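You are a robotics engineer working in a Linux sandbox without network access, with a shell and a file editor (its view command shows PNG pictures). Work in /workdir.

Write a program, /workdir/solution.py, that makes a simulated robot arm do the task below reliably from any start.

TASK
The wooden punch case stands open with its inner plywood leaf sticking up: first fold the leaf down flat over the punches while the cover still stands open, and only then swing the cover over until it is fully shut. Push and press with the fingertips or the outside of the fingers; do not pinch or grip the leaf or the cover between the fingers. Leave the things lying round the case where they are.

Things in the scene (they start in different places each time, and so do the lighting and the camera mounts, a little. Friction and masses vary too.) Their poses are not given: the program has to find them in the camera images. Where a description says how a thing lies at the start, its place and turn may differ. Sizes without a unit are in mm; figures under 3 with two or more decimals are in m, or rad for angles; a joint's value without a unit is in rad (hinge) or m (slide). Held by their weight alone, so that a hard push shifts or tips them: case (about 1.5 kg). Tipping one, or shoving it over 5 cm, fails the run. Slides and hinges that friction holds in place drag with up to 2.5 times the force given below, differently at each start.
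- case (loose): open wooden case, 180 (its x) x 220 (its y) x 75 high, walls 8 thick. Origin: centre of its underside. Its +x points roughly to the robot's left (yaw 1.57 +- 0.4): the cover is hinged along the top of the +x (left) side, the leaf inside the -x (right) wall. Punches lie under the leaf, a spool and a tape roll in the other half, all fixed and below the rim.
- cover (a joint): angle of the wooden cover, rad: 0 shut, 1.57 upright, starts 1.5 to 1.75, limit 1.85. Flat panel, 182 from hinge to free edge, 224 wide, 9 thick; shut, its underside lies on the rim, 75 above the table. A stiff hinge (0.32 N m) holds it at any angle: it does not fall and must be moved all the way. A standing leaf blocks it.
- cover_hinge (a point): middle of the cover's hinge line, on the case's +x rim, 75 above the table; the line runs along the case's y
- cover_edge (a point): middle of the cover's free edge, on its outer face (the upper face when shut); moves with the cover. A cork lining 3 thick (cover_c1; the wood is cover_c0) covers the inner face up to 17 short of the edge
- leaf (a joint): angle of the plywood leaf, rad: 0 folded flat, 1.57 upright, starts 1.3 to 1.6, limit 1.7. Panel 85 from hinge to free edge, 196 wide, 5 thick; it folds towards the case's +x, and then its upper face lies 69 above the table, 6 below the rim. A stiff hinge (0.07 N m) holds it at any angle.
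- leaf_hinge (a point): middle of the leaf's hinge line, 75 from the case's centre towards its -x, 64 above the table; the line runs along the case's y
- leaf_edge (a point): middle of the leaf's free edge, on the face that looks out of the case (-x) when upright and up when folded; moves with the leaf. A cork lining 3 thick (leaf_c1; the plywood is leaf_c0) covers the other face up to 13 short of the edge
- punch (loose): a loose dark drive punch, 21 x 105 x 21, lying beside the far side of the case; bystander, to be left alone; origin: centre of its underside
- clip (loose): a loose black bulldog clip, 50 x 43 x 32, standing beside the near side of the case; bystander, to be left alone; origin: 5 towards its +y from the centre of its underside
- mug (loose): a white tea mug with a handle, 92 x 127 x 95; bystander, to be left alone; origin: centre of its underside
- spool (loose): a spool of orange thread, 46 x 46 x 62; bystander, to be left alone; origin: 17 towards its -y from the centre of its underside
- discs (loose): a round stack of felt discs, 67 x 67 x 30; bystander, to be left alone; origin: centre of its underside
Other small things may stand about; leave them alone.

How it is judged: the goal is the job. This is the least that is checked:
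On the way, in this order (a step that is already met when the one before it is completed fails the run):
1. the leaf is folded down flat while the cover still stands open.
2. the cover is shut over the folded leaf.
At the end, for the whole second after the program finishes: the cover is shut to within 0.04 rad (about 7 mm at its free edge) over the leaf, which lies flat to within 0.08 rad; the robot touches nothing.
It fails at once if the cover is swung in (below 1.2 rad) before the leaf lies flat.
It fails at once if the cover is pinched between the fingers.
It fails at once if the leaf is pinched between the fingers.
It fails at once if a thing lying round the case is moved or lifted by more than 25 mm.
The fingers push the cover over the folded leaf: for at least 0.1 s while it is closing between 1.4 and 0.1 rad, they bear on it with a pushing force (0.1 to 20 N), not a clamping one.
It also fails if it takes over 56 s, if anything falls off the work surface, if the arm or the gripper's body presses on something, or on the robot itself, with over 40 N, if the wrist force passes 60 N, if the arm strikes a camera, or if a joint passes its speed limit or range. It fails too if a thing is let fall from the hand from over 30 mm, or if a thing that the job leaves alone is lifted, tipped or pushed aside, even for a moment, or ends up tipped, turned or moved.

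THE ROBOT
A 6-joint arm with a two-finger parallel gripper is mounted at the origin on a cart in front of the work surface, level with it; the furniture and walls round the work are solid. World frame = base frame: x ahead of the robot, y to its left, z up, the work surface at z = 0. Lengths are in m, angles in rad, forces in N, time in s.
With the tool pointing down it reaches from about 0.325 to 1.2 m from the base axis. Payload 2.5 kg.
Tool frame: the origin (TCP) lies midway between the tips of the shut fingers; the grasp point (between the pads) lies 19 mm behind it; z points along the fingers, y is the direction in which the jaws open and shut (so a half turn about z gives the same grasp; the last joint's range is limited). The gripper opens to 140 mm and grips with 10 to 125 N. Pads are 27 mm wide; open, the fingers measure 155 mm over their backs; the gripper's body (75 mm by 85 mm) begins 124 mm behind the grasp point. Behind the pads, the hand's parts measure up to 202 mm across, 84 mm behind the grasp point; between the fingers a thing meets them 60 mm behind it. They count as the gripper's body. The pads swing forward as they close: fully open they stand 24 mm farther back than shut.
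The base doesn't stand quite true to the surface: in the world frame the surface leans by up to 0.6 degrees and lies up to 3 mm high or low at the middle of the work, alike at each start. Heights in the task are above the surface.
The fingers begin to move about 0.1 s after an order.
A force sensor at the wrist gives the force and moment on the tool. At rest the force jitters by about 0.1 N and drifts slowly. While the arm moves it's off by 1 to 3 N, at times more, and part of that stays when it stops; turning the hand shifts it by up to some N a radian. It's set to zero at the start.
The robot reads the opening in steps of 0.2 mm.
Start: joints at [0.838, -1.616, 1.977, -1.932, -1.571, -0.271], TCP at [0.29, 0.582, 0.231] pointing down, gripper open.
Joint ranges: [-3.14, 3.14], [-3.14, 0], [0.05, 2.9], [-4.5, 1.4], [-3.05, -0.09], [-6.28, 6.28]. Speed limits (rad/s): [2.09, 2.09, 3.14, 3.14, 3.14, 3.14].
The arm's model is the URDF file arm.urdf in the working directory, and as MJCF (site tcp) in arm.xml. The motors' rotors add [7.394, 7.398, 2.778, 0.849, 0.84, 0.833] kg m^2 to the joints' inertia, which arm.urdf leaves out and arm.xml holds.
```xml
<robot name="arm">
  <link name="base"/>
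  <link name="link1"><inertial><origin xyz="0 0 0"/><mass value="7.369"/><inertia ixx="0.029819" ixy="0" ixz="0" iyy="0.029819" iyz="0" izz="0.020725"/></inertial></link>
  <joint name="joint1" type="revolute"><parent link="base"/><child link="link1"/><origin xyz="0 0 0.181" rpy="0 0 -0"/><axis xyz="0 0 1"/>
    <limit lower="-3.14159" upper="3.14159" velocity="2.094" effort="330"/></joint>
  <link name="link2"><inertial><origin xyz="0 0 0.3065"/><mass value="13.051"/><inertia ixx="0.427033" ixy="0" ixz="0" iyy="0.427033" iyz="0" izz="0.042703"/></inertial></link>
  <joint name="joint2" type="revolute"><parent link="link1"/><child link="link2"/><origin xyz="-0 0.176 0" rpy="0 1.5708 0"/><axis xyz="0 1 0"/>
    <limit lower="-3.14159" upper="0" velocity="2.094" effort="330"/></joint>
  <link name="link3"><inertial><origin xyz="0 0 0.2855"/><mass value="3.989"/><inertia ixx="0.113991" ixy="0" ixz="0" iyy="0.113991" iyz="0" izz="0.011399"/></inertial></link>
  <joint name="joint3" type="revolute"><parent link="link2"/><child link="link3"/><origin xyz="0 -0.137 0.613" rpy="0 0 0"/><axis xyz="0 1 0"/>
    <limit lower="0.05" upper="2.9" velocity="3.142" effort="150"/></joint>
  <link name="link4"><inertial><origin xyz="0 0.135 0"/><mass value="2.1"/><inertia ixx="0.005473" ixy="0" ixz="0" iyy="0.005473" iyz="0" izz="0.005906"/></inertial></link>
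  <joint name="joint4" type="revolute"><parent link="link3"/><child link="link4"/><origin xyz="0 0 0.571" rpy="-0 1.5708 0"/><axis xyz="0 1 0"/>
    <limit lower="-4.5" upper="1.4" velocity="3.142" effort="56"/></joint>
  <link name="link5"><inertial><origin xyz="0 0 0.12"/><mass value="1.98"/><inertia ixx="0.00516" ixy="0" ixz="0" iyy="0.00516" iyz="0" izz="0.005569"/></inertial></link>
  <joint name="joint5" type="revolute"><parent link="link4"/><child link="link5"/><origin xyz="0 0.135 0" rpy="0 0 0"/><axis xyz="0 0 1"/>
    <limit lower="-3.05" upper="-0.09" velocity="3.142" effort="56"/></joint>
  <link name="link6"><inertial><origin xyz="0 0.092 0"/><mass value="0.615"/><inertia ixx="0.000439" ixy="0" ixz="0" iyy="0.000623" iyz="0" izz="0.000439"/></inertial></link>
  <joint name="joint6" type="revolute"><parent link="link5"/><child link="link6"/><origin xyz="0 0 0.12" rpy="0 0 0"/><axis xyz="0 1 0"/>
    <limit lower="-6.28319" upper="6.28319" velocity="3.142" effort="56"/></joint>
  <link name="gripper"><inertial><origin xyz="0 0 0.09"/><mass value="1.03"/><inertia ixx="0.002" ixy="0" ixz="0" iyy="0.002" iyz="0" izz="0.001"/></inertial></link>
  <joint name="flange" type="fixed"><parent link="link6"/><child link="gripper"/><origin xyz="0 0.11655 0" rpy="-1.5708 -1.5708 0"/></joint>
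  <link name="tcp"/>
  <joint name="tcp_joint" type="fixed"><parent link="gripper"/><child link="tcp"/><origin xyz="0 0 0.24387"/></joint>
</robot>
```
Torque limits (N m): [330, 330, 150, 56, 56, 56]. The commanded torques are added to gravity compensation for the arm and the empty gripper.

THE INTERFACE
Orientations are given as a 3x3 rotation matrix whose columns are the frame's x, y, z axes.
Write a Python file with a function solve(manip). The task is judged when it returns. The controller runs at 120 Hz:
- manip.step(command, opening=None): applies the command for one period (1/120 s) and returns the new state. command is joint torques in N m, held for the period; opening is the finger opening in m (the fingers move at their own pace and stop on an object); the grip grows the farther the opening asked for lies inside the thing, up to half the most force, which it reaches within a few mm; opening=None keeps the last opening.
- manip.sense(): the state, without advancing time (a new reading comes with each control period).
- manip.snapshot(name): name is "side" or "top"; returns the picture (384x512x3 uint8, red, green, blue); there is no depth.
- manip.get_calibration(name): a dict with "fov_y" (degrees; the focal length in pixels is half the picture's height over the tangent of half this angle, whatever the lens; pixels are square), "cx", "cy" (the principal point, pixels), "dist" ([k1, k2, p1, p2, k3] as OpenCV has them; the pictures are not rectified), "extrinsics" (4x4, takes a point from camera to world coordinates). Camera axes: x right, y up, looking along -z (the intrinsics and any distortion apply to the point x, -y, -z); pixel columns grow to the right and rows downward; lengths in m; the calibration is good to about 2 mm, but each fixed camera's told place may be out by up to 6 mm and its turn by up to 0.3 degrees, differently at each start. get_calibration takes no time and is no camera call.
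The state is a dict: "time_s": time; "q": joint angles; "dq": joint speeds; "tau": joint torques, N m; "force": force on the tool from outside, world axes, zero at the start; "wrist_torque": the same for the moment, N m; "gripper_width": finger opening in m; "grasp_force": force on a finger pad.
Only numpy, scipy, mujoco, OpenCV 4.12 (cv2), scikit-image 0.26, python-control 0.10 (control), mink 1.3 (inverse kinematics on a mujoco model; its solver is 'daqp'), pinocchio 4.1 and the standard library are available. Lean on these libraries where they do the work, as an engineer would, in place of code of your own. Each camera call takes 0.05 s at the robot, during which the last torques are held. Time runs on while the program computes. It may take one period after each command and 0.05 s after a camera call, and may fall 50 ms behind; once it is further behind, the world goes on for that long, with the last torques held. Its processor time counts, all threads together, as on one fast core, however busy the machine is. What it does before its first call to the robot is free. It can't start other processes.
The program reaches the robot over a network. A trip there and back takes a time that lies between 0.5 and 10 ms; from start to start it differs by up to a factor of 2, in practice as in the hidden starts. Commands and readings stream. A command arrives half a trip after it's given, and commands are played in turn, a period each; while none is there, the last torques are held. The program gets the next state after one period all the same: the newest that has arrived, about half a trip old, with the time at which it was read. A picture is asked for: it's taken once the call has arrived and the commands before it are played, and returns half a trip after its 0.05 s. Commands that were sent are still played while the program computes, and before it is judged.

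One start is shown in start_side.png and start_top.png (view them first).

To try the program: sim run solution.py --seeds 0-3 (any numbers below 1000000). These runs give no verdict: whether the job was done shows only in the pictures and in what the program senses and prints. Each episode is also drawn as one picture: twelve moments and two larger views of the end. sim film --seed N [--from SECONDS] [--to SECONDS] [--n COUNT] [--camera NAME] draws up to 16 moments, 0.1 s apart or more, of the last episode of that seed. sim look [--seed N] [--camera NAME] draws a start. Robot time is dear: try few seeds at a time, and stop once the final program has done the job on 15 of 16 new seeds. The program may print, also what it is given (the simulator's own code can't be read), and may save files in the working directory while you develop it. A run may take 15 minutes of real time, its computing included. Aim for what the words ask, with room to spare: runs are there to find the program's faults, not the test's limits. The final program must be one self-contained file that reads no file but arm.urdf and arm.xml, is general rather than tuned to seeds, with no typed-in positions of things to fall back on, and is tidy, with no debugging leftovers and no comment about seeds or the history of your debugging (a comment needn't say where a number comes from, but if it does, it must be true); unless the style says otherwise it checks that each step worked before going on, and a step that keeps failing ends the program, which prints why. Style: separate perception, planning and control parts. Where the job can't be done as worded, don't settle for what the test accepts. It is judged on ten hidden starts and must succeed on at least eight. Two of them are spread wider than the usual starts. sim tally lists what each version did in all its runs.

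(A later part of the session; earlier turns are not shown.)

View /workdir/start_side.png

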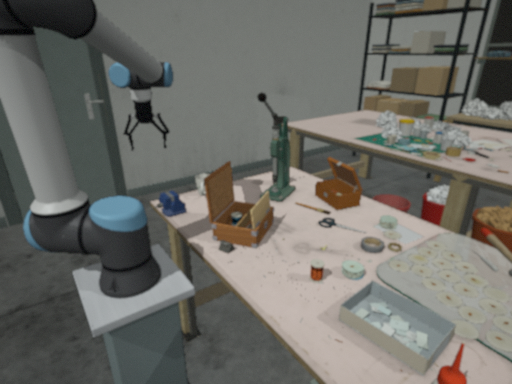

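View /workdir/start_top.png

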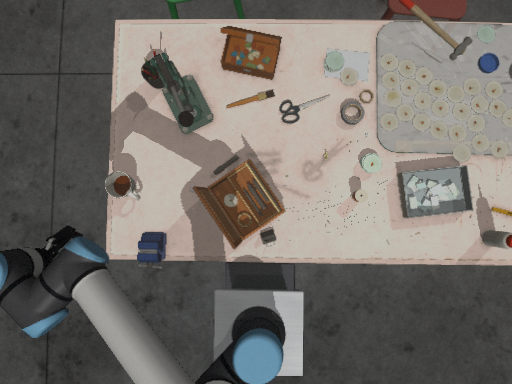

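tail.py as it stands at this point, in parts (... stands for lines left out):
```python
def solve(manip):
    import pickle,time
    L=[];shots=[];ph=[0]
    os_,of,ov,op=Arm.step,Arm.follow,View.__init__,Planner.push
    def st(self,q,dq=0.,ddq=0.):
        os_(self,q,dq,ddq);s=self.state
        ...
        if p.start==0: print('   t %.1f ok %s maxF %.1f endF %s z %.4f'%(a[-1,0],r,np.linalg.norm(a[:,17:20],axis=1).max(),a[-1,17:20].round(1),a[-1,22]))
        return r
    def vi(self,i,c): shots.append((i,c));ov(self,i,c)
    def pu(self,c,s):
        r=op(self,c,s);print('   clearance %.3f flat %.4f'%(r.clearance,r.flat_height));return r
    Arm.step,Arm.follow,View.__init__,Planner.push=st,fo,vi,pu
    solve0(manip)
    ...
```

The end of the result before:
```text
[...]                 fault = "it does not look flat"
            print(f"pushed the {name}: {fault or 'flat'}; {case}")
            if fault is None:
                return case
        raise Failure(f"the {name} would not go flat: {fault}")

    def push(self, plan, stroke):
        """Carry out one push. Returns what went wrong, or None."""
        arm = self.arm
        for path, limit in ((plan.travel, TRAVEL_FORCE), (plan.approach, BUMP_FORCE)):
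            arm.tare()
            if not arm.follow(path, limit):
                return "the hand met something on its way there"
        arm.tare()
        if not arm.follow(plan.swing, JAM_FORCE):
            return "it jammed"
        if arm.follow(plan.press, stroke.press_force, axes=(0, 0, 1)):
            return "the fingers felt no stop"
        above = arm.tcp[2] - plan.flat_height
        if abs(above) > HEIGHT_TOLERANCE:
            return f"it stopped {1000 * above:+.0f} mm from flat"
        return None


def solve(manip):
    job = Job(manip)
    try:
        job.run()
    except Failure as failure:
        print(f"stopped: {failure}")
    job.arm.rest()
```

```bash
cd /workdir; sed -i 's/        if case.cover > 1.0:/        if case.cover > 1.0:  # otherwise it hides the leaf/' perc.py; sh build.sh; sim run solution.py --seeds 100-103; sim run solution.py --seeds 104-107
```

```text
seed 100: ran (34.99 s, 0.96 s of it while the program computed)
  peaks (forces smoothed over 0.04 s; joint_speed as a share of its limit): {'wrist_N': 11.6, 'joint_speed': 0.56}
  printed:
    found the case at (0.454, -0.005), yaw 1.26, leaf 1.45, cover 1.75; lever knob [0.65  0.178 0.493]
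    pushed the leaf: flat; case at (0.454, -0.007), yaw 1.26, leaf 0.00, cover 1.76
    pushed the cover: flat; case at (0.455, -0.007), yaw 1.27, leaf 0.00, cover 0.00
    the leaf is folded and the cover is shut
seed 101: ran (34.54 s, 0.9 s of it while the program computed)
  peaks (forces smoothed over 0.04 s; joint_speed as a share of its limit): {'wrist_N': 16.46, 'joint_speed': 0.37}
  printed:
    found the case at (0.507, -0.019), yaw 2.04, leaf 1.60, cover 1.56; lever knob [0.652 0.184 0.499]
    pushed the leaf: flat; case at (0.507, -0.019), yaw 2.05, leaf 0.05, cover 1.56
    pushed the cover: flat; case at (0.507, -0.020), yaw 2.04, leaf 0.00, cover 0.00
    the leaf is folded and the cover is shut
seed 102: ran (31.77 s, 0.91 s of it while the program computed)
  peaks (forces smoothed over 0.04 s; joint_speed as a share of its limit): {'wrist_N': 14.64, 'joint_speed': 0.4}
  printed:
    found the case at (0.534, 0.113), yaw 2.02, leaf 0.15, cover 1.68; lever knob [0.66  0.19  0.489]
    pushed the leaf: flat; case at (0.534, 0.112), yaw 2.02, leaf 0.00, cover 1.69
    pushed the cover: flat; case at (0.535, 0.112), yaw 2.01, leaf 0.00, cover 0.00
    the leaf is folded and the cover is shut
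seed 103: ran (46.37 s, 1.11 s of it while the program computed)
  peaks (forces smoothed over 0.04 s; joint_speed as a share of its limit): {'wrist_N': 21.72, 'joint_speed': 0.42}
  printed:
    found the case at (0.547, -0.092), yaw 1.60, leaf 1.35, cover 1.71; lever knob [0.65  0.193 0.504]
    pushed the leaf: flat; case at (0.548, -0.092), yaw 1.60, leaf 0.00, cover 1.71
    pushed the cover: it jammed; case at (0.559, -0.212), yaw 1.63, leaf 0.00, cover 1.69
    pushed the cover: flat; case at (0.564, -0.271), yaw 1.65, leaf 0.00, cover 0.00
    the leaf is folded and the cover is shut
seed 100 drawn, picture: /workdir/pics/film_39_100.png
seed 101 drawn, picture: /workdir/pics/film_39_101.png
seed 102 drawn, picture: /workdir/pics/film_39_102.png
seed 103 drawn, picture: /workdir/pics/film_39_103.png
4 run
seed 104: ran (31.8 s, 0.96 s of it while the program computed)
  peaks (forces smoothed over 0.04 s; joint_speed as a share of its limit): {'wrist_N': 13.37, 'joint_speed': 0.55}
  printed:
    found the case at (0.506, 0.062), yaw 1.34, leaf 1.55, cover 1.59; lever knob [0.649 0.184 0.495]
    pushed the leaf: flat; case at (0.506, 0.061), yaw 1.34, leaf 0.00, cover 1.59
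    pushed the cover: flat; case at (0.506, 0.060), yaw 1.34, leaf 0.00, cover 0.00
    the leaf is folded and the cover is shut
seed 105: ran (31.57 s, 0.93 s of it while the program computed)
  peaks (forces smoothed over 0.04 s; joint_speed as a share of its limit): {'wrist_N': 11.6, 'joint_speed': 0.47}
  printed:
    found the case at (0.587, -0.002), yaw 1.26, leaf 1.35, cover 1.60; lever knob [0.661 0.19  0.493]
    pushed the leaf: flat; case at (0.587, -0.004), yaw 1.26, leaf 0.00, cover 1.60
    pushed the cover: flat; case at (0.587, -0.003), yaw 1.26, leaf 0.00, cover 0.00
    the leaf is folded and the cover is shut
seed 106: ran (32.18 s, 0.89 s of it while the program computed)
  peaks (forces smoothed over 0.04 s; joint_speed as a share of its limit): {'wrist_N': 13.59, 'joint_speed': 0.46}
  printed:
    found the case at (0.540, 0.020), yaw 1.51, leaf 1.35, cover 1.73; lever knob [0.651 0.181 0.495]
    pushed the leaf: flat; case at (0.541, 0.020), yaw 1.51, leaf 0.00, cover 1.74
    pushed the cover: flat; case at (0.540, 0.019), yaw 1.51, leaf 0.00, cover 0.00
    the leaf is folded and the cover is shut
seed 107: ran (35.62 s, 1.02 s of it while the program computed)
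  peaks (forces smoothed over 0.04 s; joint_speed as a share of its limit): {'wrist_N': 12.57, 'joint_speed': 0.48}
  printed:
    found the case at (0.453, -0.034), yaw 1.45, leaf 1.35, cover 1.62; lever knob [0.649 0.183 0.497]
    pushed the leaf: flat; case at (0.453, -0.035), yaw 1.45, leaf 0.00, cover 1.62
    pushed the cover: flat; case at (0.453, -0.036), yaw 1.45, leaf 0.00, cover 0.00
    the leaf is folded and the cover is shut
seed 104 drawn, picture: /workdir/pics/film_43_104.png
seed 105 drawn, picture: /workdir/pics/film_43_105.png
seed 106 drawn, picture: /workdir/pics/film_43_106.png
seed 107 drawn, picture: /workdir/pics/film_43_107.png
4 run
```

```bash
cd /workdir; mkdir -p old; mv logs/* old/; sim run dbg.py --seeds 103; python plot.py logs/*; cp /tmp/z.png /tmp/y.png; mv logs/* old/s103.pkl; sim run cap.py --seeds 102; sim film --seed 103 --from 19 --to 25 --n 12
```

View /tmp/y.png

```text
seed 103: ran (46.37 s, 1.11 s of it while the program computed)
  peaks (forces smoothed over 0.04 s; joint_speed as a share of its limit): {'wrist_N': 21.72, 'joint_speed': 0.42}
  printed:
    found the case at (0.547, -0.092), yaw 1.60, leaf 1.35, cover 1.71; lever knob [0.65  0.193 0.504]
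       clearance 0.164 flat 0.0715
       t 5.3 ok True maxF 2.2 endF [0.1 1.  0.8] z 0.3100
       t 7.1 ok True maxF 1.5 endF [-0.  -0.2 -0.1] z 0.1335
       t 9.2 ok True maxF 2.0 endF [-0.2 -0.3  0.4] z 0.0829
       t 10.5 ok False maxF 10.7 endF [-4.   1.9  7.7] z 0.0707
    pushed the leaf: flat; case at (0.548, -0.092), yaw 1.60, leaf 0.00, cover 1.71
       clearance 0.148 flat 0.0869
       t 19.8 ok True maxF 2.5 endF [0.1 1.1 0.4] z 0.2405
       t 20.5 ok True maxF 2.2 endF [ 0.1 -0.3 -0.1] z 0.2405
       t 23.7 ok False maxF 23.5 endF [-1.5  3.5 16.4] z 0.1911
    pushed the cover: it jammed; case at (0.559, -0.212), yaw 1.63, leaf 0.00, cover 1.69
       clearance 0.170 flat 0.0869
       t 31.2 ok True maxF 2.9 endF [-0.   1.3  1. ] z 0.2421
       t 32.0 ok True maxF 2.8 endF [-0.1 -0.3 -0. ] z 0.2420
       t 37.0 ok True maxF 9.2 endF [ 0.2 -4.   7.7] z 0.0988
       t 38.3 ok False maxF 17.5 endF [-5.9 -0.4 16.3] z 0.0864
    pushed the cover: flat; case at (0.564, -0.271), yaw 1.65, leaf 0.00, cover 0.00
    the leaf is folded and the cover is shut
    logs/22431423.pkl
seed 103 drawn, picture: /workdir/pics/film_44_103.png
1 run
seed 102: ran (1.4 s)
  peaks (forces smoothed over 0.04 s; joint_speed as a share of its limit): {'wrist_N': 0.42, 'joint_speed': 0.0}
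1 run
picture: /workdir/pics/part_0_103.png
```

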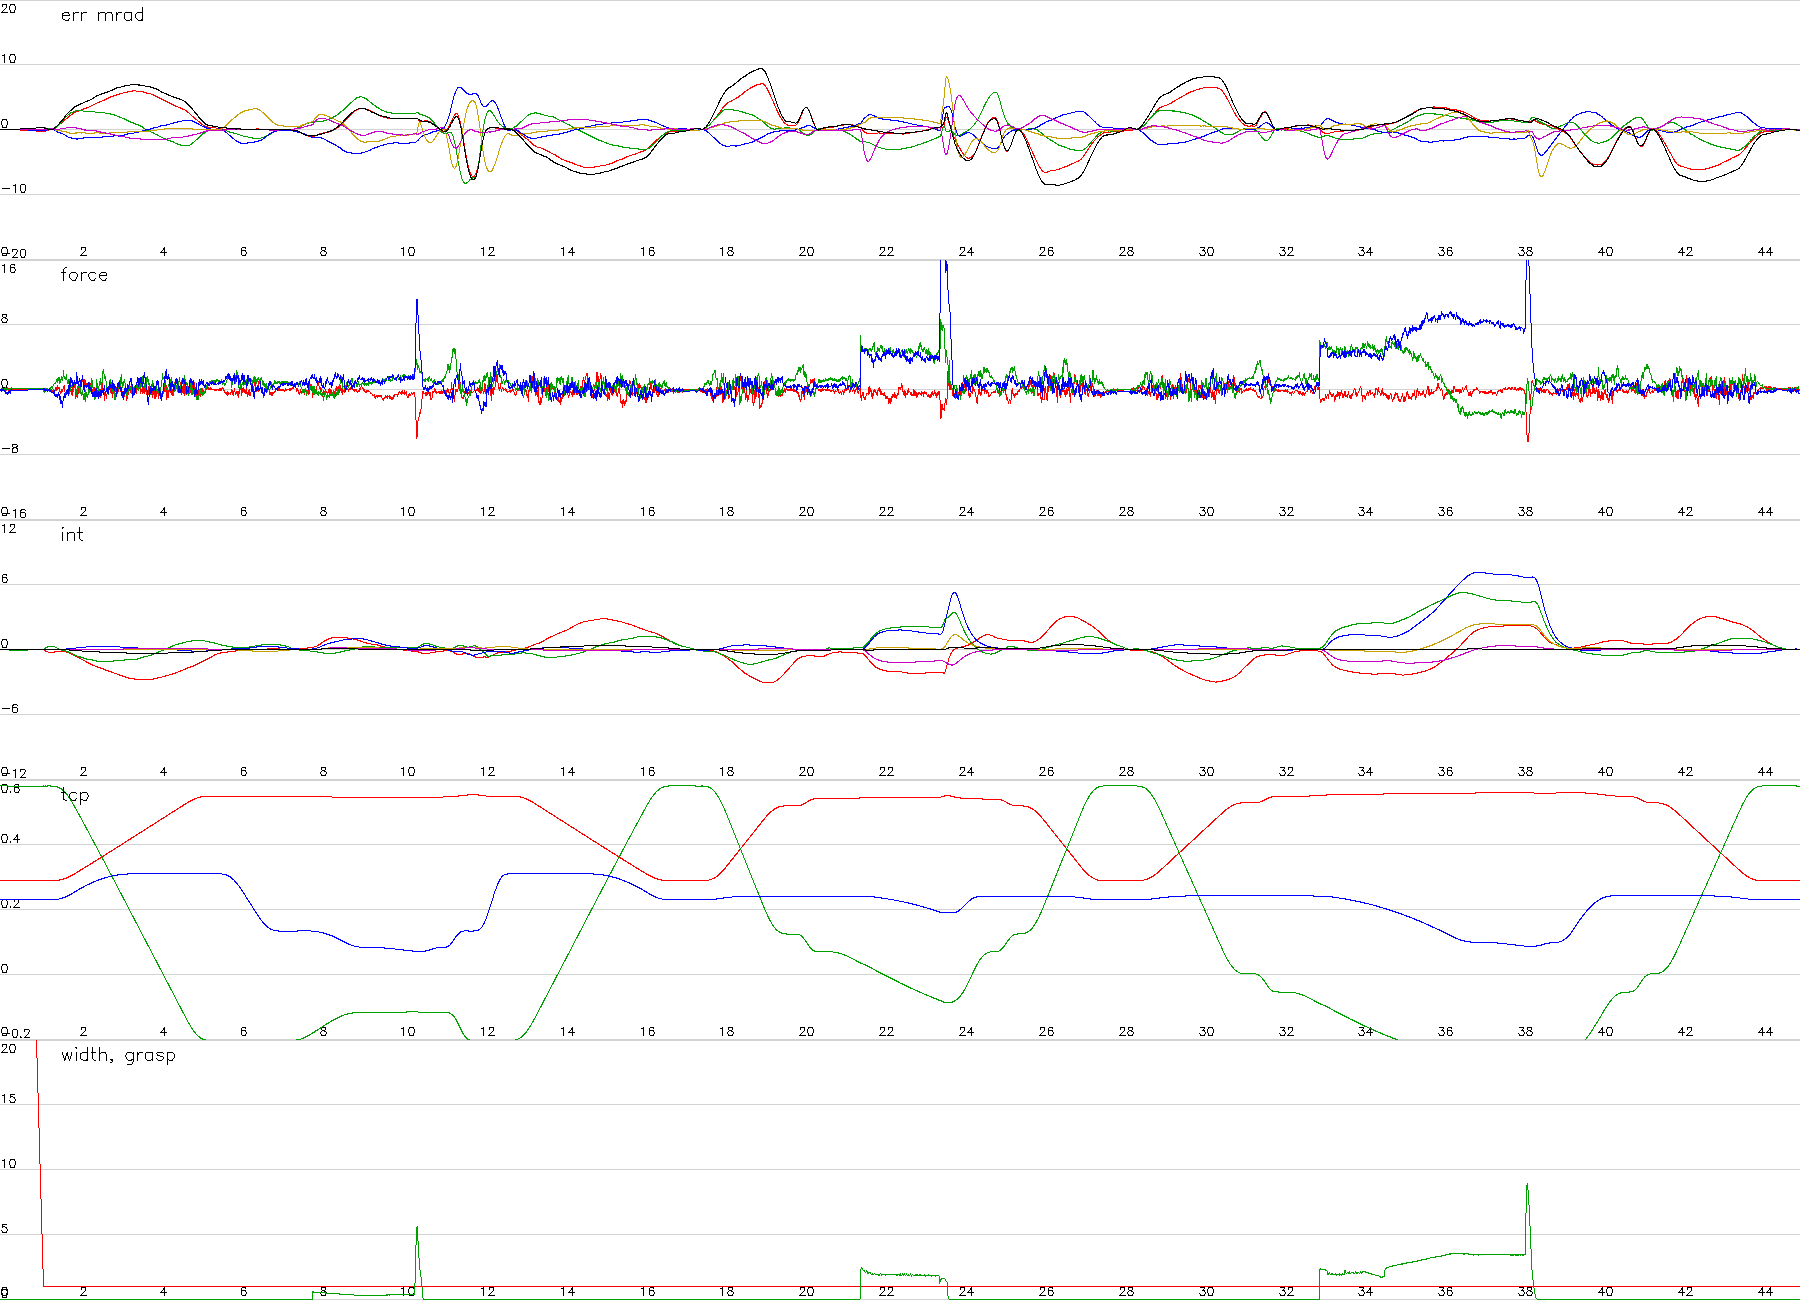

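```bash
cd /workdir; cp solution.py p.py; cat > e.py <<'E'
from ptest import *
for f in sorted(glob.glob('old/*')):
    L,sh=pickle.load(open(f,'rb'))
    c=S.find_case([S.View(*sh[0]),S.View(*sh[1])]);c=S.track_case([S.View(*sh[2]),S.View(*sh[3])],c)
    i=np.argmax((L[:,24]>.3)&(L[:,0]>15));p=(L[i,20:23]-[c.x,c.y,0])@c.rotation
    e=S.COVER.point(c.cover,.182,.009);k=slice(i+30,i+90)
    side=p[0]-.0135-.1*(e[2]-p[2])
    print(c,'edge x err mm',round((side-e[0])*1e3,1),'load',(L[k,17:20]@c.rotation).mean(0).round(1))
d=pickle.load(open(sorted(glob.glob('data/*'))[-1],'rb'));V=[S.View(d[n],d['c'+n]) for n in('top','side')];c=S.find_case(V)
sil=[S.Silhouette(v,(c.x,c.y)) for v in V];sh=S.fit_outline(c,sil)[1]
for s,h in zip(sil,sh):print([int(s.leaf_contrast(S.replace(c,leaf=a),h)) for a in np.arange(0,1.7,.1)])
cv2.imwrite('/tmp/z.png',np.hstack([ov(d,V,c)]+[cv2.resize(cv2.applyColorMap(np.clip(s.hue*4,0,255).astype('uint8'),2),(440,440)) for s in sil]))
E
python e.py
```

View /tmp/z.png

```text
    [0.93, 0.93, 0.56, 0.52]    [0.93]case at (0.510, 0.084), yaw 1.42, leaf 0.00, cover 1.65 edge x err mm 0.0 load [3.4 0.3 4. ]
    [0.91, 0.91, 0.51, 0.57]    [0.91]case at (0.541, -0.040), yaw 1.12, leaf 0.00, cover 1.52 edge x err mm -2.9 load [3.8 0.1 6.7]
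    [0.92, 0.71, 0.54, 0.52]    [0.92]case at (0.541, -0.017), yaw 0.85, leaf 0.00, cover 1.57 edge x err mm -0.0 load [ 4.  -0.2  6.4]
    [0.91, 0.91, 0.56, 0.56]    [0.91]case at (0.503, -0.062), yaw 1.75, leaf 0.00, cover 1.75 edge x err mm -0.3 load [3.1 0.1 3. ]
    [0.93, 0.93, 0.59, 0.52]    [0.93]case at (0.548, -0.092), yaw 1.60, leaf 0.00, cover 1.71 edge x err mm -12.3 load [3.9 0.4 3.6]
    [0.91, 0.91, 0.57, 0.56][2480, 2411, 2412, 1112, 493, 296, 333, 400, 437, 522, 604, 680, 836, 1468, 2108, 872, 12]
[6579, 7448, 7837, 7772, 7775, 7530, 7390, 7259, 7121, 7120, 7010, 7098, 7280, 7383, 7587, 6956, 5846]
```

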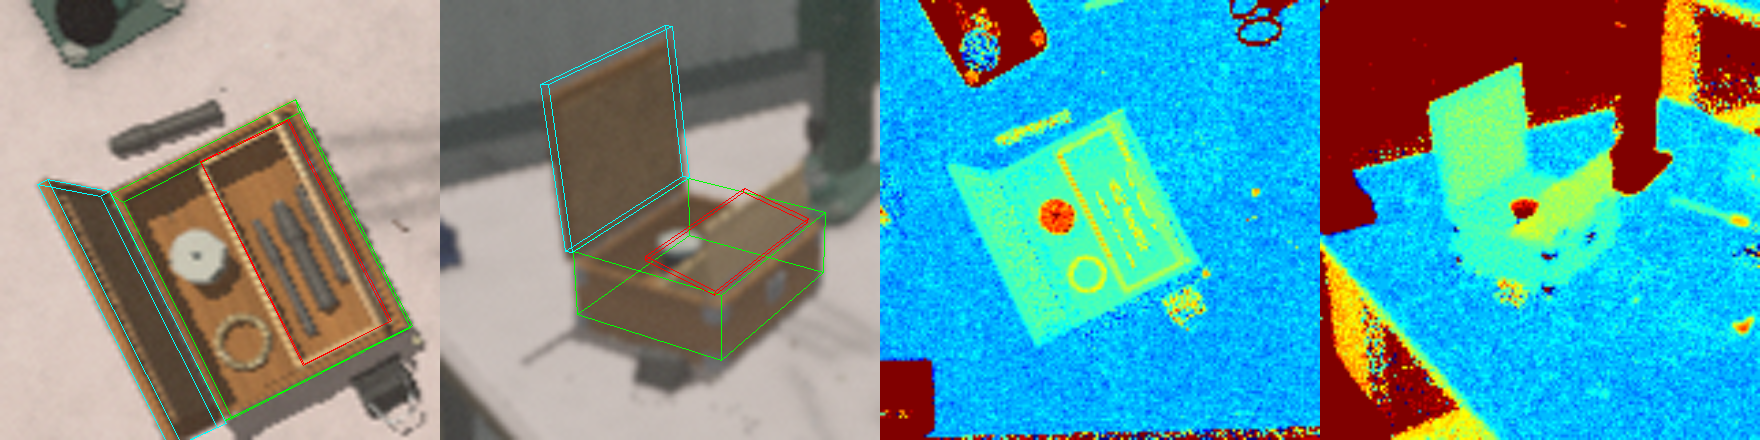

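```bash
cd /workdir; python - <<'E'
s=open('perc.py').read()
a=s.index("    def leaf_contrast");b=s.index("def fit_outline")
s=s[:a]+'''    def leaf_votes(self, case, shift):
        """Pixels in the leaf's place that look like plywood, less those that do not."""
        on_leaf = self.draw(case.boxes()[2:], shift)
        return 2 * np.count_nonzero(on_leaf & self.plywood) - np.count_nonzero(on_leaf)


'''+s[b:]
s=s.replace("s.leaf_contrast(c, d)","s.leaf_votes(c, d)").replace("warmth, self.hue = (cv2","warmth, hue = (cv2").replace("                            for a in (view.warmth","                       for a in (view.warmth")
s=s.replace("        self.wood = warmth > level\n","        self.plywood = (warmth > 0.8 * level) & (hue > np.percentile(hue[warmth > split], 25) + PLYWOOD_HUE)\n")
s=s.replace("KNOB_RADIUS = 0.025","PLYWOOD_HUE = 6.5  # degrees by which plywood is at least yellower than the case's wood\nKNOB_RADIUS = 0.025",1)
open('perc.py','w').write(s)

s=open('plan.py').read()
kin=s[s.index("class Kinematics"):s.index("class Planner")]
caps=s[s.index("# Capsules round"):s.index("@dataclass")]
tail=s[s.index("def line("):]
new='''# ------------------------------------------------------------------ planning

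TIP_HALF = np.array([0.0135, 0.0075])  # half size of the shut fingertips along tool x and y
OVER_COVER = 0.31  # travel height that clears the upright cover
STANDOFF = 0.025  # gap to a panel's face before the push
PROBE_DEPTH = 0.015  # how far below the cover's top edge the fingertips feel for its back
PRESS_REACH = 0.012  # a guarded descent spans this far above and below the expected contact
MAX_BEARING = 17.0  # N on the standing cover's edge
EDGE_DRAG = 3.0  # N, the middle of the range of the cover hinge's resistance at the edge
LEANS = (0.3, 0.45, 0.15, 0.6, 0.0)  # choices for the hand's lean towards the robot, best first
OFFSETS = (0.0, 0.03, 0.06)  # choices for the contact's shift along the hinge, towards the robot
AMPLE_CLEARANCE = 0.05
SPEED_LIMITS = np.array([2.09, 2.09, 3.14, 3.14, 3.14, 3.14])

'''+caps+'''@dataclass(frozen=True)
class Posture:
    """The freedom left in a push, used to keep clear of obstacles."""
    offset: float
    lean: float


@dataclass(frozen=True)
class Slack:
    """World directions along which the hand gives way, and its force, each as a function of a path's share."""
    axes: Callable
    force: Callable = None


@dataclass(frozen=True)
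class Path:
    """A stretch of a joint-space curve and the pace to take over it."""
    curve: CubicSpline
    length: float  # of the TCP's way along the whole curve
    speed: float  # mean, of the TCP
    back_speed: float
    slack: Slack = None
    ramp: float = 0.6  # time to speed up and to slow down
    start: float = 0.0
    end: float = 1.0

    @property
    def duration(self):
        """The time at the path's speed, or longer if the joints need it."""
        span = abs(self.end - self.start)
        slope = np.abs(self.curve(np.linspace(0, 1, 50), 1)) / SPEED_LIMITS
        return max(span * self.length / self.speed, 3.0 * span * slope.max(), 0.4)

    @property
    def last(self):
        return self.curve(self.end)

    def back_from(self, share):
        slack = self.slack and Slack(self.slack.axes)
        return Path(self.curve, self.length, self.back_speed, self.speed, slack, start=share, end=self.start)


@dataclass(frozen=True)
class Push:
    """A way from home to behind a panel, round its hinge, and down on to its stop."""
    posture: Posture
    travel: Path
    approach: Path
    swing: Path
    press: Path
    flat_height: float  # height of the TCP when it rests on the flat panel
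    probe: Path = None  # these three are for a push on the cover's edge
    mount: Path = None
    land: Path = None

    @property
    def paths(self):
        return [p for p in (self.travel, self.approach, self.probe, self.mount, self.swing) if p is not None]


'''+kin+'''class Planner:
    def __init__(self, model, home, knob):
        self.kinematics = Kinematics(model)
        self.home = home
        self.obstacles = np.array([] if knob is None else [[*knob, KNOB_RADIUS]]).reshape(-1, 4)
        self.home_pose = self.kinematics.pose(home)

    def clearest(self, plan):
        """The plainest of plan(posture) with ample clearance, or failing that the one with the most."""
        best, most = None, 0.0
        for offset, lean in product(OFFSETS, LEANS):
            try:
                push = plan(Posture(offset, lean))
            except Failure:
                continue
            clearance = min(self.kinematics.clearance(q, self.obstacles)
                            for path in push.paths for q in path.curve(path.curve.x))
            if clearance >= AMPLE_CLEARANCE:
                return push
            if clearance > most + 0.002:
                best, most = push, clearance
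        if best is None:
            raise Failure("the hand has no clear way to the case")
        return best

    def face_push(self, case, panel, posture):
        """Push on a panel's face. The tips slide towards the hinge, so their friction holds the case down."""
        angle = max(case.leaf, 1.6) if panel is LEAF else case.cover
        outer, inner = 0.89 * panel.length, 0.77 * panel.length
        start, end = angle + STANDOFF / outer, np.arcsin(PRESS_REACH / inner)

        def pose(angle):
            remaining = angle / start
            tool = self.tool(case, posture, panel.fold * (0.02 - 0.22 * remaining * np.sin(start)))
            facing = tool.T @ panel.normal(angle)
            height = panel.thickness + TIP_HALF[1] * abs(facing[1])
            contact = panel.point(angle, inner + (outer - inner) * remaining ** 3, height)
            return self.place(case, posture, contact + np.sign(facing[0]) * TIP_HALF[0] * tool[:, 0], tool)

        arc = [pose(a) for a in np.linspace(start, end, 14)]
        slack = Slack(lambda share: case.rotation[:, 1:2])  # any drag along the hinge would only slew the case
        travel, approach = self.arrival(np.array([*arc[0][0][:2], OVER_COVER]), arc[0])
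        swing = self.through(approach.last, arc, 0.06, 0.15, slack)
        return Push(posture, travel, approach, swing, *self.press(swing.last, pose(0.0), slack))

    def edge_push(self, case, posture):
        """Feel for the cover's back, then steer the cover shut with the fingertips on its edge."""
        tool = self.tool(case, posture, 0.0)
        touch = self.back_contact(case.cover)
        near, far = (self.place(case, posture, touch + [way * STANDOFF, 0, 0], tool) for way in (1, -1))
        homewards = (self.home_pose[0] - near[0]) * [1, 1, 0]
        entry = near[0] + 0.05 * homewards / np.linalg.norm(homewards) + 0.01 * case.rotation[:, 0]
        travel, approach = self.arrival(entry, near)
        probe = self.through(approach.last, line(near, far), 0.025, 0.10, ramp=0.3)
        return Push(posture, travel, approach, probe=probe, **self.edge_swing(case, posture, probe.curve(0.5)))

    def after_probe(self, push, case, touched, q):
        """The edge push replanned from q, with the case shifted to where the TCP touched the cover."""
        error = (touched - case.to_world(self.back_contact(case.cover))) @ case.rotation[:, 0]
        x, y, _ = case.to_world(np.array([error, 0.0, 0.0]))
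        return replace(push, **self.edge_swing(replace(case, x=x, y=y), push.posture, q))

    @staticmethod
    def back_contact(angle):
        """The TCP, in the case's frame, when the upright fingers touch the back of the standing cover."""
        edge, face = (COVER.point(angle, COVER.length - depth, COVER.thickness) for depth in (0.0, PROBE_DEPTH))
        return np.array([max(edge[0], face[0]) + TIP_HALF[0], 0.0, face[2]])

    def edge_swing(self, case, posture, q):
        """The moves from the cover's back on to its top edge and round to shut.

        A plain push on the standing cover can slide the case before the hinge gives. Bearing down
        on the edge, towards the hinge, adds to the table's grip; the bearing force then falls off
        so that the fingers' total force stays near vertical and the tips do not slip.
        """
        tool = self.tool(case, posture, 0.0)

        def pose(angle):
            # The tips rest on the end's inner corner until the cover is upright, then on its outer one.
            height = COVER.thickness if angle < np.pi / 2 else 0.0
            rise = TIP_HALF[1] * abs(tool[2, 1])
            tcp = COVER.point(angle, COVER.length, height) + [COVER.thickness - height, 0.0, rise]
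            return self.place(case, posture, tcp, tool)

        angles = np.linspace(case.cover, np.arcsin(PRESS_REACH / COVER.length), 16)
        arc = [pose(a) for a in angles]
        here, (top, rotation) = self.kinematics.pose(q)[0], arc[0]
        up, out = np.array([0.0, 0.0, PRESS_REACH]), 0.006 * case.rotation[:, 0]
        beside = np.array([*(here + out)[:2], top[2]])
        over = [here, (here + out + beside) / 2, beside + 0.7 * up, (beside + top) / 2 + 1.2 * up, top + up]
        mount = self.through(q, [(p, rotation) for p in over], 0.06, 0.12)
        land = self.through(mount.last, line((top + up, rotation), (top - up, rotation)), 0.010, 0.05, ramp=0.3)
        swing = self.through(land.curve(0.5), arc, 0.14, 0.18, ramp=0.15)

        def axes(angle):
            return case.rotation @ np.column_stack([[0.0, 1.0, 0.0], COVER.along(angle)])

        def bearing(angle):
            size = EDGE_DRAG * np.tan(min(angle, np.arctan(MAX_BEARING / EDGE_DRAG)))
            return -size * case.rotation @ COVER.along(angle)

        angle_at = partial(np.interp, xp=swing.curve.x, fp=angles)
        swing = replace(swing, slack=Slack(lambda share: axes(angle_at(share)), lambda share: bearing(angle_at(share))))
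        press, flat_height = self.press(swing.last, pose(0.0), Slack(lambda share: axes(0.0)))
        return dict(mount=mount, land=land, swing=swing, press=press, flat_height=flat_height)

    def arrival(self, entry, standoff):
        """The travel from home to the entry point and the approach from there."""
        travel = self.through(self.home, climb(self.home_pose, (entry, standoff[1])), 0.35, 0.38)
        return travel, self.through(travel.last, line((entry, standoff[1]), standoff), 0.12, 0.20)

    def press(self, q, flat, slack):
        """The last, slow descent through the pose at which the panel lies flat, and that pose's height."""
        below = (flat[0] - [0.0, 0.0, PRESS_REACH], flat[1])
        return self.through(q, line(self.kinematics.pose(q), below), 0.009, 0.035, slack, ramp=0.3), flat[0][2]

    def tool(self, case, posture, pitch):
        """Tool axes in the case's frame: jaws along the hinges, the hand pitched towards +x."""
        turned = case.rotation[:, 1] @ self.home_pose[1][:, 1] < 0
        down = np.diag([1.0, -1.0, -1.0] if turned else [-1.0, 1.0, -1.0])
        return Rotation.from_euler("xy", [-posture.lean, pitch]).as_matrix() @ down

    @staticmethod
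    def place(case, posture, tcp, tool):
        return case.to_world(tcp + [0.0, posture.offset, 0.0]), case.rotation @ tool

    def through(self, q, poses, *pace, **options):
        """The joint path from q through the poses."""
        joints = [q]
        for position, rotation in poses[1:]:
            joints.append(self.kinematics.solve(position, rotation, joints[-1]))
        run = np.r_[0.0, np.cumsum(np.linalg.norm(np.diff([p for p, _ in poses], axis=0), axis=1))]
        return Path(CubicSpline(run / run[-1], joints), run[-1], *pace, **options)


'''+tail
open('plan.py','w').write(new)
s=open('head.py').read()
s=s.replace("from itertools import product\n","from functools import partial\nfrom itertools import product\nfrom typing import Callable\n")
s=s.replace("arcs about the two hinges. Control follows them with computed torque under a wrist-force guard.","arcs about the two hinges. Control follows them with computed torque, giving way where the hinges\nguide the hand, and stops on touch. Each push is checked by touch and by sight.")
open('head.py','w').write(s)
E
cat > ctl.py <<'E'
# ------------------------------------------------------------------- control

PERIOD = 1 / 120
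STIFFNESS, DAMPING, INTEGRAL = 260.0, 27.0, 700.0  # per unit inertia
SLACK_STIFFNESS, SLACK_DAMPING = 0.025, 0.15  # shares of the above left along a path's slack axes
SOFTENING_TIME = 0.3
FORCE_RATE = 60.0  # N/s
MAX_INTEGRAL = np.array([12.0, 12.0, 8.0, 3.0, 3.0, 3.0])  # N m
TORQUE_LIMITS = np.array([330.0, 330.0, 150.0, 56.0, 56.0, 56.0])
SHUT = 0.001  # finger opening, too narrow for either panel
BRAKING_TIME = 0.05
MAX_STRAY = 0.025  # a hand this far off its path has slipped or is held up


class Arm:
    """Computed-torque tracking that can give way, and bear down, along chosen axes."""

    def __init__(self, manip, model):
        self.manip, self.model, self.data = manip, model, mujoco.MjData(model)
        self.model.opt.gravity[:] = 0.0  # the robot adds gravity compensation itself
        self.inertia, self.jacobian = np.zeros((6, 6)), np.zeros((6, 6))
        self.state = manip.sense()
        self.target = np.array(self.state["q"])
        self.integral = np.zeros(6)
        self.force, self.force_zero = np.zeros(3), np.zeros(3)
        self.slack_axes, self.softness = np.eye(3)[:, :1], 0.0
        self.bearing = np.zeros(3)
        self.trail = []  # paths followed since home, and how far

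    @property
    def load(self):
        """The filtered force on the tool since the last tare."""
        return self.force - self.force_zero

    @property
    def tcp(self):
        return self.data.site("tcp").xpos.copy()

    @property
    def stray(self):
        return np.linalg.norm(self.jacobian[:3] @ (self.target - self.data.qpos))

    def step(self, q, dq=0.0, ddq=0.0):
        self.target = q
        self.data.qpos[:], self.data.qvel[:] = self.state["q"], self.state["dq"]
        mujoco.mj_forward(self.model, self.data)
        mujoco.mj_fullM(self.model, self.data, self.inertia)
        mujoco.mj_jacSite(self.model, self.data, self.jacobian[:3], self.jacobian[3:], self.model.site("tcp").id)
        slack, firm = self.slack_projection(), np.eye(6)
        error, rate_error = q - self.data.qpos, dq - self.data.qvel
        wanted = (ddq + STIFFNESS * (firm - (1 - SLACK_STIFFNESS) * slack) @ error
                  + DAMPING * (firm - (1 - SLACK_DAMPING) * slack) @ rate_error)
        self.integral = (firm - slack.T) @ (self.integral + INTEGRAL * PERIOD * self.inertia @ error)
        self.integral = np.clip(self.integral, -MAX_INTEGRAL, MAX_INTEGRAL)
        torque = self.inertia @ wanted + self.data.qfrc_bias + self.integral + self.jacobian[:3].T @ self.bearing
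        self.state = self.manip.step(np.clip(torque, -TORQUE_LIMITS, TORQUE_LIMITS), SHUT)
        self.force += 0.35 * (self.state["force"] - self.force)

    def slack_projection(self):
        """Inertia-weighted projection of a joint motion on to the hand's translations along the slack axes."""
        motions = np.linalg.solve(self.jacobian, np.vstack([self.slack_axes, np.zeros_like(self.slack_axes)]))
        momenta = self.inertia @ motions
        return self.softness * motions @ np.linalg.solve(motions.T @ momenta, momenta.T)

    def ease(self, slack, share):
        """Move the softness and the bearing force one period towards what a path asks for."""
        self.softness = np.clip(self.softness + (1 if slack else -1) * PERIOD / SOFTENING_TIME, 0.0, 1.0)
        if slack:
            self.slack_axes = slack.axes(share)
        change = (slack.force(share) if slack and slack.force else 0.0) - self.bearing
        self.bearing += change * FORCE_RATE * PERIOD / max(np.linalg.norm(change), FORCE_RATE * PERIOD)

    def hold(self, seconds, slack=None):
        for _ in range(round(seconds / PERIOD)):
            self.ease(slack, 0.0)
            self.step(self.target)

    def tare(self):
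        self.hold(0.12)
        self.force_zero = self.force.copy()

    def rest(self):
        """Settle and drop the torques, so that the arm stays put while no commands come."""
        self.hold(0.3)
        self.integral[:] = 0.0
        for _ in range(3):
            self.state = self.manip.step(np.zeros(6))

    def follow(self, path, stop):
        """Track a path from the present target. Brakes and returns False on stop() or if the hand strays."""
        clock, rate, stopped = 0.0, 1.0, False
        duration, span = path.duration, path.end - path.start
        offset = self.target - path.curve(path.start)
        while clock < duration and rate > 0.0:
            stopped = stopped or stop() or self.stray > MAX_STRAY
            if stopped:
                rate = max(rate - PERIOD / BRAKING_TIME, 0.0)
            clock = min(clock + rate * PERIOD, duration)
            s, ds, dds = progress(clock, duration, path.ramp)
            s, ds, dds = path.start + span * s, span * ds * rate, span * dds * rate ** 2
            slope = path.curve(s, 1)
            self.ease(path.slack, s)
            self.step(path.curve(s) + offset, slope * ds, slope * dds + path.curve(s, 2) * ds ** 2)
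        self.trail.append((path, s))
        return not stopped

    def move(self, path, force_limit):
        """Follow a path unless the load passes the limit."""
        return self.follow(path, lambda: np.linalg.norm(self.load) > force_limit)

    def press(self, path, force):
        """Follow a path down. Returns whether something held the fingers up with that force."""
        return not self.follow(path, lambda: self.load[2] > force)

    def retrace(self, force_limit):
        """Go back the way the arm came. Returns False if it ran into something."""
        while self.stray > MAX_STRAY / 2 and self.softness > 0.0:
            self.hold(SOFTENING_TIME)
        trail, self.trail = self.trail, []
        clear = all(self.move(path.back_from(share), force_limit) for path, share in reversed(trail))
        self.trail = []
        return clear


def progress(time, duration, ramp):
    """Share of a path done, with its two derivatives: an even pace between sine-shaped ramps."""
    ramp = min(ramp, duration / 2)
    pace = 1 / (duration - ramp)
    t = min(time, duration - time)
    if t < ramp:
        phase = np.pi * t / ramp
        s, ds, dds = (t - ramp / np.pi * np.sin(phase)) / 2, (1 - np.cos(phase)) / 2, np.pi / ramp * np.sin(phase) / 2
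    else:
        s, ds, dds = t - ramp / 2, 1.0, 0.0
    if time <= duration / 2:
        return pace * s, pace * ds, pace * dds
    return 1 - pace * s, pace * ds, -pace * dds


# ------------------------------------------------------------------- the job

TRAVEL_FORCE = 20.0  # allows for the reading's shift as the hand turns
BUMP_FORCE = 8.0  # ends a slow move that should touch nothing
PAD_TOUCH, WRIST_TOUCH = 0.3, 4.0  # either reading ends a probe
JAM_FORCE = 35.0  # ends a swing or a retreat
PRESS_FORCE = {LEAF: 7.0, COVER: 9.0}  # well above the most that the hinge's friction can resist
LOOKS_FLAT = {LEAF: 0.30, COVER: 0.10}  # angle below which the pictures confirm that a panel is down
HEIGHT_TOLERANCE = 0.007  # of a flat panel's face, for the table's lean and height
STANDING = 1.1  # a cover open wider than this is steered by its edge
MAX_SHIFT = 0.04  # of the case on the table
TIME_LIMIT = 56.0
ATTEMPT_TIME = 20.0
ATTEMPTS = 2


class Miss(Exception):
    """One attempt at a push went wrong; the message says how."""


class Job:
    def __init__(self, manip):
        self.manip = manip
        self.model = mujoco.MjModel.from_xml_path("arm.xml")
        self.arm = Arm(manip, self.model)
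        self.planner = self.first_seen = None

    def run(self):
        case, views = self.look(find_case)
        knob = find_knob(views)
        print(f"found the {case}; lever knob {'not seen' if knob is None else np.round(knob, 3)}")
        self.planner, self.first_seen = Planner(self.model, self.arm.target, knob), case
        for panel in (LEAF, COVER):
            case = self.lay_flat(case, panel)
        print("the leaf is folded and the cover is shut")

    def look(self, measure):
        for _ in range(3):
            self.arm.rest()
            views = [View(self.manip.snapshot(name), self.manip.get_calibration(name)) for name in ("top", "side")]
            case = measure(views)
            if case is not None:
                return case, views
        raise Failure("nothing in the pictures matches the case")

    def lay_flat(self, case, panel):
        """Push a panel down until both touch and sight say that it lies flat."""
        for _ in range(ATTEMPTS):
            if self.arm.state["time_s"] > TIME_LIMIT - ATTEMPT_TIME:
                raise Failure(f"no time is left to push the {panel.name}")
            try:
                self.push(case, panel)
                fault = None
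            except Miss as miss:
                fault = str(miss)
            if not self.arm.retrace(JAM_FORCE):
                raise Failure("the hand ran into something on its way back")
            case, _ = self.look(partial(track_case, last=case))
            if fault is None and getattr(case, panel.name) > LOOKS_FLAT[panel]:
                fault = "it does not look flat"
            print(f"pushed the {panel.name}: {fault or 'flat'}; {case}")
            shift = np.hypot(case.x - self.first_seen.x, case.y - self.first_seen.y)
            if shift > MAX_SHIFT:
                raise Failure(f"the case has slid {1000 * shift:.0f} mm")
            if fault is None:
                return case
        raise Failure(f"the {panel.name} would not go flat: {fault}")

    def push(self, case, panel):
        """One push from home, ending with the fingers on the flat panel."""
        arm, planner = self.arm, self.planner
        by_edge = panel is COVER and case.cover > STANDING
        plan = planner.clearest(partial(planner.edge_push, case) if by_edge
                                else partial(planner.face_push, case, panel))
        self.move_freely(plan.travel, TRAVEL_FORCE)
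        self.move_freely(plan.approach, BUMP_FORCE)
        arm.tare()
        if by_edge:
            plan = self.get_on_edge(case, plan)
        if not arm.move(plan.swing, JAM_FORCE):
            raise Miss("it jammed or the fingers slipped")
        if not arm.press(plan.press, PRESS_FORCE[panel]):
            raise Miss("the fingers felt no stop")
        above = arm.tcp[2] - plan.flat_height
        if abs(above) > HEIGHT_TOLERANCE:
            raise Miss(f"it stopped {1000 * above:+.0f} mm from flat")

    def get_on_edge(self, case, plan):
        """Find the cover by touch and bear down on its top edge. Returns the corrected plan."""
        arm = self.arm
        if arm.follow(plan.probe, lambda: arm.state["grasp_force"] > PAD_TOUCH
                      or np.linalg.norm(arm.load) > WRIST_TOUCH):
            raise Miss("the fingers did not find its back")
        touched = arm.tcp
        arm.hold(0.1)
        plan = self.planner.after_probe(plan, case, touched, arm.target)
        if not arm.move(plan.mount, BUMP_FORCE):
            raise Miss("the fingers caught on its edge")
        arm.tare()
        if not arm.press(plan.land, WRIST_TOUCH):
            raise Miss("the fingers missed its edge")
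        arm.hold(0.45, plan.swing.slack)
        return plan

    def move_freely(self, path, force_limit):
        self.arm.tare()
        if not self.arm.move(path, force_limit):
            raise Miss("the hand met something on its way there")


def solve(manip):
    job = Job(manip)
    try:
        job.run()
    except Failure as failure:
        print(f"stopped: {failure}")
    job.arm.rest()
E
sed -i 's/Planner.push/Planner.clearest/g; s/def pu(self,c,s):/def pu(self,c):/; s/r=op(self,c,s);print(.*/r=op(self,c);print("  ",r.posture,round(r.flat_height,4));return r/' tail.py
sh build.sh; cp solution.py p.py; python pt2.py | cut -c1-100; python rt.py old/* | cut -c1-100
cat > c4.py <<'E'
from cl import *
from functools import partial
P=S.Planner(m,home,np.array([.655,.187,.497]))
rng=np.random.default_rng(0);R=[]
for i in range(200):
    c=S.Case(rng.uniform(.42,.63),rng.uniform(-.23,.13),rng.uniform(.8,2.35),rng.uniform(1.5,1.8),1.5);r=[c.x,c.y,c.yaw,c.cover]
    try:
      for f in(partial(P.face_push,c,S.LEAF),partial(P.edge_push,c)):
        pl=P.clearest(f);a=9
        for p in pl.paths:
            for s in np.linspace(0,1,10):
                k=parts(p.curve(s));a=min(a,*[dist(k[n],o) for n in k for o in press])
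        r+=[a,pl.posture.offset,pl.posture.lean,sum(p.duration for p in pl.paths)]
      R.append(r)
    except S.Failure as e: print(c,e)
R=np.array(R);np.set_printoptions(precision=3,suppress=True,linewidth=200);print(R.min(0),R.max(0));print(R[np.argsort(R[:,8])[:8]]);print(R[R[:,9]>0])
t=time.process_time();P.after_probe(pl,c,P.kinematics.pose(pl.probe.curve(.6))[0],pl.probe.curve(.6));print(time.process_time()-t)
E
python c4.py
```

```text
    [0.92, 0.92, 0.55, 0.57]case at (0.539, -0.036), yaw 1.85, leaf 1.45, cover 1.58 0.62 [0.655 0.1
    [0.92, 0.92, 0.56, 0.59]case at (0.455, 0.044), yaw 1.58, leaf 1.55, cover 1.65 0.6 [0.654 0.185
    [0.9, 0.9, 0.55, 0.6]case at (0.437, -0.033), yaw 1.53, leaf 1.45, cover 1.52 0.62 [0.654 0.181 
    [0.92, 0.92, 0.54, 0.59]case at (0.552, 0.040), yaw 1.70, leaf 1.55, cover 1.71 0.63 [0.657 0.18
    [0.93, 0.93, 0.57, 0.56]case at (0.509, 0.085), yaw 1.42, leaf 1.40, cover 1.65 0.57 [0.65  0.18
    [0.91, 0.91, 0.55, 0.57]case at (0.540, -0.039), yaw 1.12, leaf 1.40, cover 1.51 0.65 [0.65  0.1
    [0.91, 0.91, 0.56, 0.59]case at (0.503, -0.061), yaw 1.74, leaf 1.50, cover 1.75 0.55 [0.653 0.1
    [0.92, 0.68, 0.57, 0.59]case at (0.541, -0.017), yaw 0.85, leaf 1.55, cover 1.57 0.58 [0.65  0.1
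    [0.93, 0.93, 0.55, 0.55]case at (0.437, -0.057), yaw 1.56, leaf 1.55, cover 1.69 0.58 [0.648 0.1
    [0.94, 0.94, 0.56, 0.6]case at (0.477, 0.025), yaw 1.11, leaf 1.60, cover 1.66 0.56 [0.656 0.192
    [0.93, 0.93, 0.56, 0.59]case at (0.609, 0.066), yaw 1.31, leaf 1.40, cover 1.65 0.57 [0.655 0.18
    [0.92, 0.92, 0.57, 0.59]case at (0.557, -0.053), yaw 1.79, leaf 1.35, cover 1.67 0.58 [0.657 0.1
    [0.91, 0.91, 0.55, 0.6]case at (0.487, -0.120), yaw 1.89, leaf 1.30, cover 1.52 0.61 [0.654 0.18
    [0.93, 0.93, 0.57, 0.59]case at (0.497, -0.031), yaw 1.71, leaf 1.45, cover 1.58 0.61 [0.656 0.1
    [0.92, 0.92, 0.57, 0.59]case at (0.503, 0.034), yaw 1.46, leaf 1.45, cover 1.67 0.54 [0.649 0.18
    [0.93, 0.93, 0.57, 0.6]case at (0.537, 0.011), yaw 1.72, leaf 1.50, cover 1.64 0.59 [0.651 0.178
    [0.92, 0.92, 0.55, 0.57]case at (0.479, -0.145), yaw 1.33, leaf 1.30, cover 1.74 0.62 [0.659 0.1
    [0.92, 0.92, 0.55, 0.55]case at (0.527, 0.009), yaw 1.07, leaf 1.55, cover 1.67 0.62 [0.648 0.17
    [0.55, 0.92, 0.54, 0.58]case at (0.535, 0.078), yaw 2.24, leaf 1.40, cover 1.71 0.6 [0.651 0.183
    [0.91, 0.91, 0.57, 0.6]case at (0.561, -0.049), yaw 1.15, leaf 1.55, cover 1.64 0.6 [0.656 0.183
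    [0.91, 0.91, 0.55, 0.58]case at (0.548, -0.107), yaw 1.29, leaf 1.55, cover 1.52 0.59 [0.653 0.1
    [0.9, 0.9, 0.58, 0.56]case at (0.593, -0.006), yaw 2.21, leaf 1.50, cover 1.63 0.58 [0.649 0.184
    [0.92, 0.92, 0.55, 0.56]case at (0.559, -0.202), yaw 1.63, leaf 1.35, cover 1.64 0.58 [0.657 0.1
    [0.94, 0.94, 0.58, 0.6]case at (0.547, -0.054), yaw 1.66, leaf 1.55, cover 1.54 0.56 [0.656 0.18
    [0.92, 0.92, 0.56, 0.57]case at (0.608, 0.013), yaw 1.95, leaf 1.35, cover 1.73 0.6 [0.65  0.18 
    [0.54, 0.9, 0.54, 0.59]case at (0.483, 0.082), yaw 2.23, leaf 1.55, cover 1.67 0.56 [0.651 0.181
    [0.92, 0.92, 0.56, 0.59]case at (0.564, -0.023), yaw 1.11, leaf 1.40, cover 1.74 0.57 [0.657 0.1
    [0.93, 0.93, 0.55, 0.59]case at (0.453, 0.065), yaw 1.83, leaf 1.55, cover 1.66 0.58 [0.656 0.18
    [0.93, 0.93, 0.57, 0.59]case at (0.534, 0.114), yaw 2.02, leaf 1.55, cover 1.68 0.56 [0.661 0.19
    [0.93, 0.93, 0.56, 0.59]case at (0.509, 0.085), yaw 1.42, leaf 1.40, cover 1.65
    [0.93]case at (0.510, 0.084), yaw 1.42, leaf 0.00, cover 1.65
    [0.82]case at (0.511, 0.083), yaw 1.42, leaf 0.00, cover 0.00
    [0.91, 0.91, 0.55, 0.58]case at (0.540, -0.039), yaw 1.12, leaf 1.40, cover 1.51
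    [0.91]case at (0.541, -0.040), yaw 1.12, leaf 0.00, cover 1.52
    [0.8]case at (0.541, -0.039), yaw 1.12, leaf 0.00, cover 0.00
    [0.92, 0.68, 0.54, 0.59]case at (0.541, -0.017), yaw 0.85, leaf 1.55, cover 1.57
    [0.92]case at (0.541, -0.017), yaw 0.85, leaf 0.00, cover 1.57
    [0.82]case at (0.542, -0.017), yaw 0.85, leaf 0.00, cover 0.00
    [0.91, 0.91, 0.56, 0.59]case at (0.503, -0.061), yaw 1.74, leaf 1.50, cover 1.75
    [0.91]case at (0.503, -0.062), yaw 1.75, leaf 0.00, cover 1.75
    [0.83]case at (0.502, -0.061), yaw 1.74, leaf 0.00, cover 0.00
    [0.93, 0.93, 0.59, 0.58]case at (0.547, -0.092), yaw 1.60, leaf 1.35, cover 1.71
    [0.93]case at (0.548, -0.092), yaw 1.60, leaf 0.00, cover 1.71
    [0.93]case at (0.559, -0.212), yaw 1.63, leaf 0.00, cover 1.69
    [0.78]case at (0.564, -0.271), yaw 1.65, leaf 0.00, cover 0.00
(array([0.28986283, 0.58207977, 0.23129264]), array([[ 4.45553703e-01,  8.95255168e-01,  2.86013072e-04],
       [ 8.95255203e-01, -4.45553724e-01,  8.04706133e-06],
       [ 1.34638363e-04,  2.52469293e-04, -9.99999959e-01]]))
[ 0.421 -0.23   0.815  1.501  0.065  0.     0.3    5.737  0.036  0.     0.3    6.276] [0.629 0.128 2.349 1.799 0.273 0.    0.3   8.935 0.292 0.06  0.6   9.795]
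[[ 0.608 -0.02   0.862  1.713  0.145  0.     0.3    6.156  0.036  0.06   0.6    6.954]
 [ 0.564 -0.019  0.979  1.701  0.191  0.     0.3    6.477  0.05   0.03   0.45   6.885]
 [ 0.627 -0.08   1.083  1.735  0.166  0.     0.3    6.467  0.05   0.03   0.6    7.151]
 [ 0.505  0.098  0.867  1.747  0.189  0.     0.3    6.299  0.053  0.     0.3    6.687]
 [ 0.57   0.094  1.33   1.572  0.152  0.     0.3    5.958  0.053  0.     0.3    6.438]
 [ 0.617 -0.09   1.055  1.763  0.175  0.     0.3    6.558  0.054  0.03   0.6    7.199]
 [ 0.595  0.005  1.185  1.78   0.164  0.     0.3    6.243  0.054  0.     0.6    6.993]
 [ 0.612 -0.184  0.914  1.521  0.201  0.     0.3    6.992  0.055  0.     0.3    7.238]]
[[ 0.608 -0.02   0.862  1.713  0.145  0.     0.3    6.156  0.036  0.06   0.6    6.954]
 [ 0.629 -0.104  1.065  1.618  0.17   0.     0.3    6.564  0.068  0.03   0.6    7.078]
 [ 0.617 -0.09   1.055  1.763  0.175  0.     0.3    6.558  0.054  0.03   0.6    7.199]
 [ 0.586 -0.012  1.097  1.535  0.179  0.     0.3    6.348  0.066  0.03   0.45   6.681]
 [ 0.559  0.008  0.931  1.675  0.175  0.     0.3    6.35   0.072  0.06   0.45   6.718]
 [ 0.564 -0.019  0.979  1.701  0.191  0.     0.3    6.477  0.05   0.03   0.45   6.885]
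 [ 0.612  0.041  1.224  1.781  0.141  0.     0.3    6.007  0.074  0.03   0.6    6.859]
 [ 0.607 -0.046  1.038  1.568  0.176  0.     0.3    6.384  0.06   0.06   0.45   6.763]
 [ 0.627 -0.08   1.083  1.735  0.166  0.     0.3    6.467  0.05   0.03   0.6    7.151]]
0.007282892999999291
```

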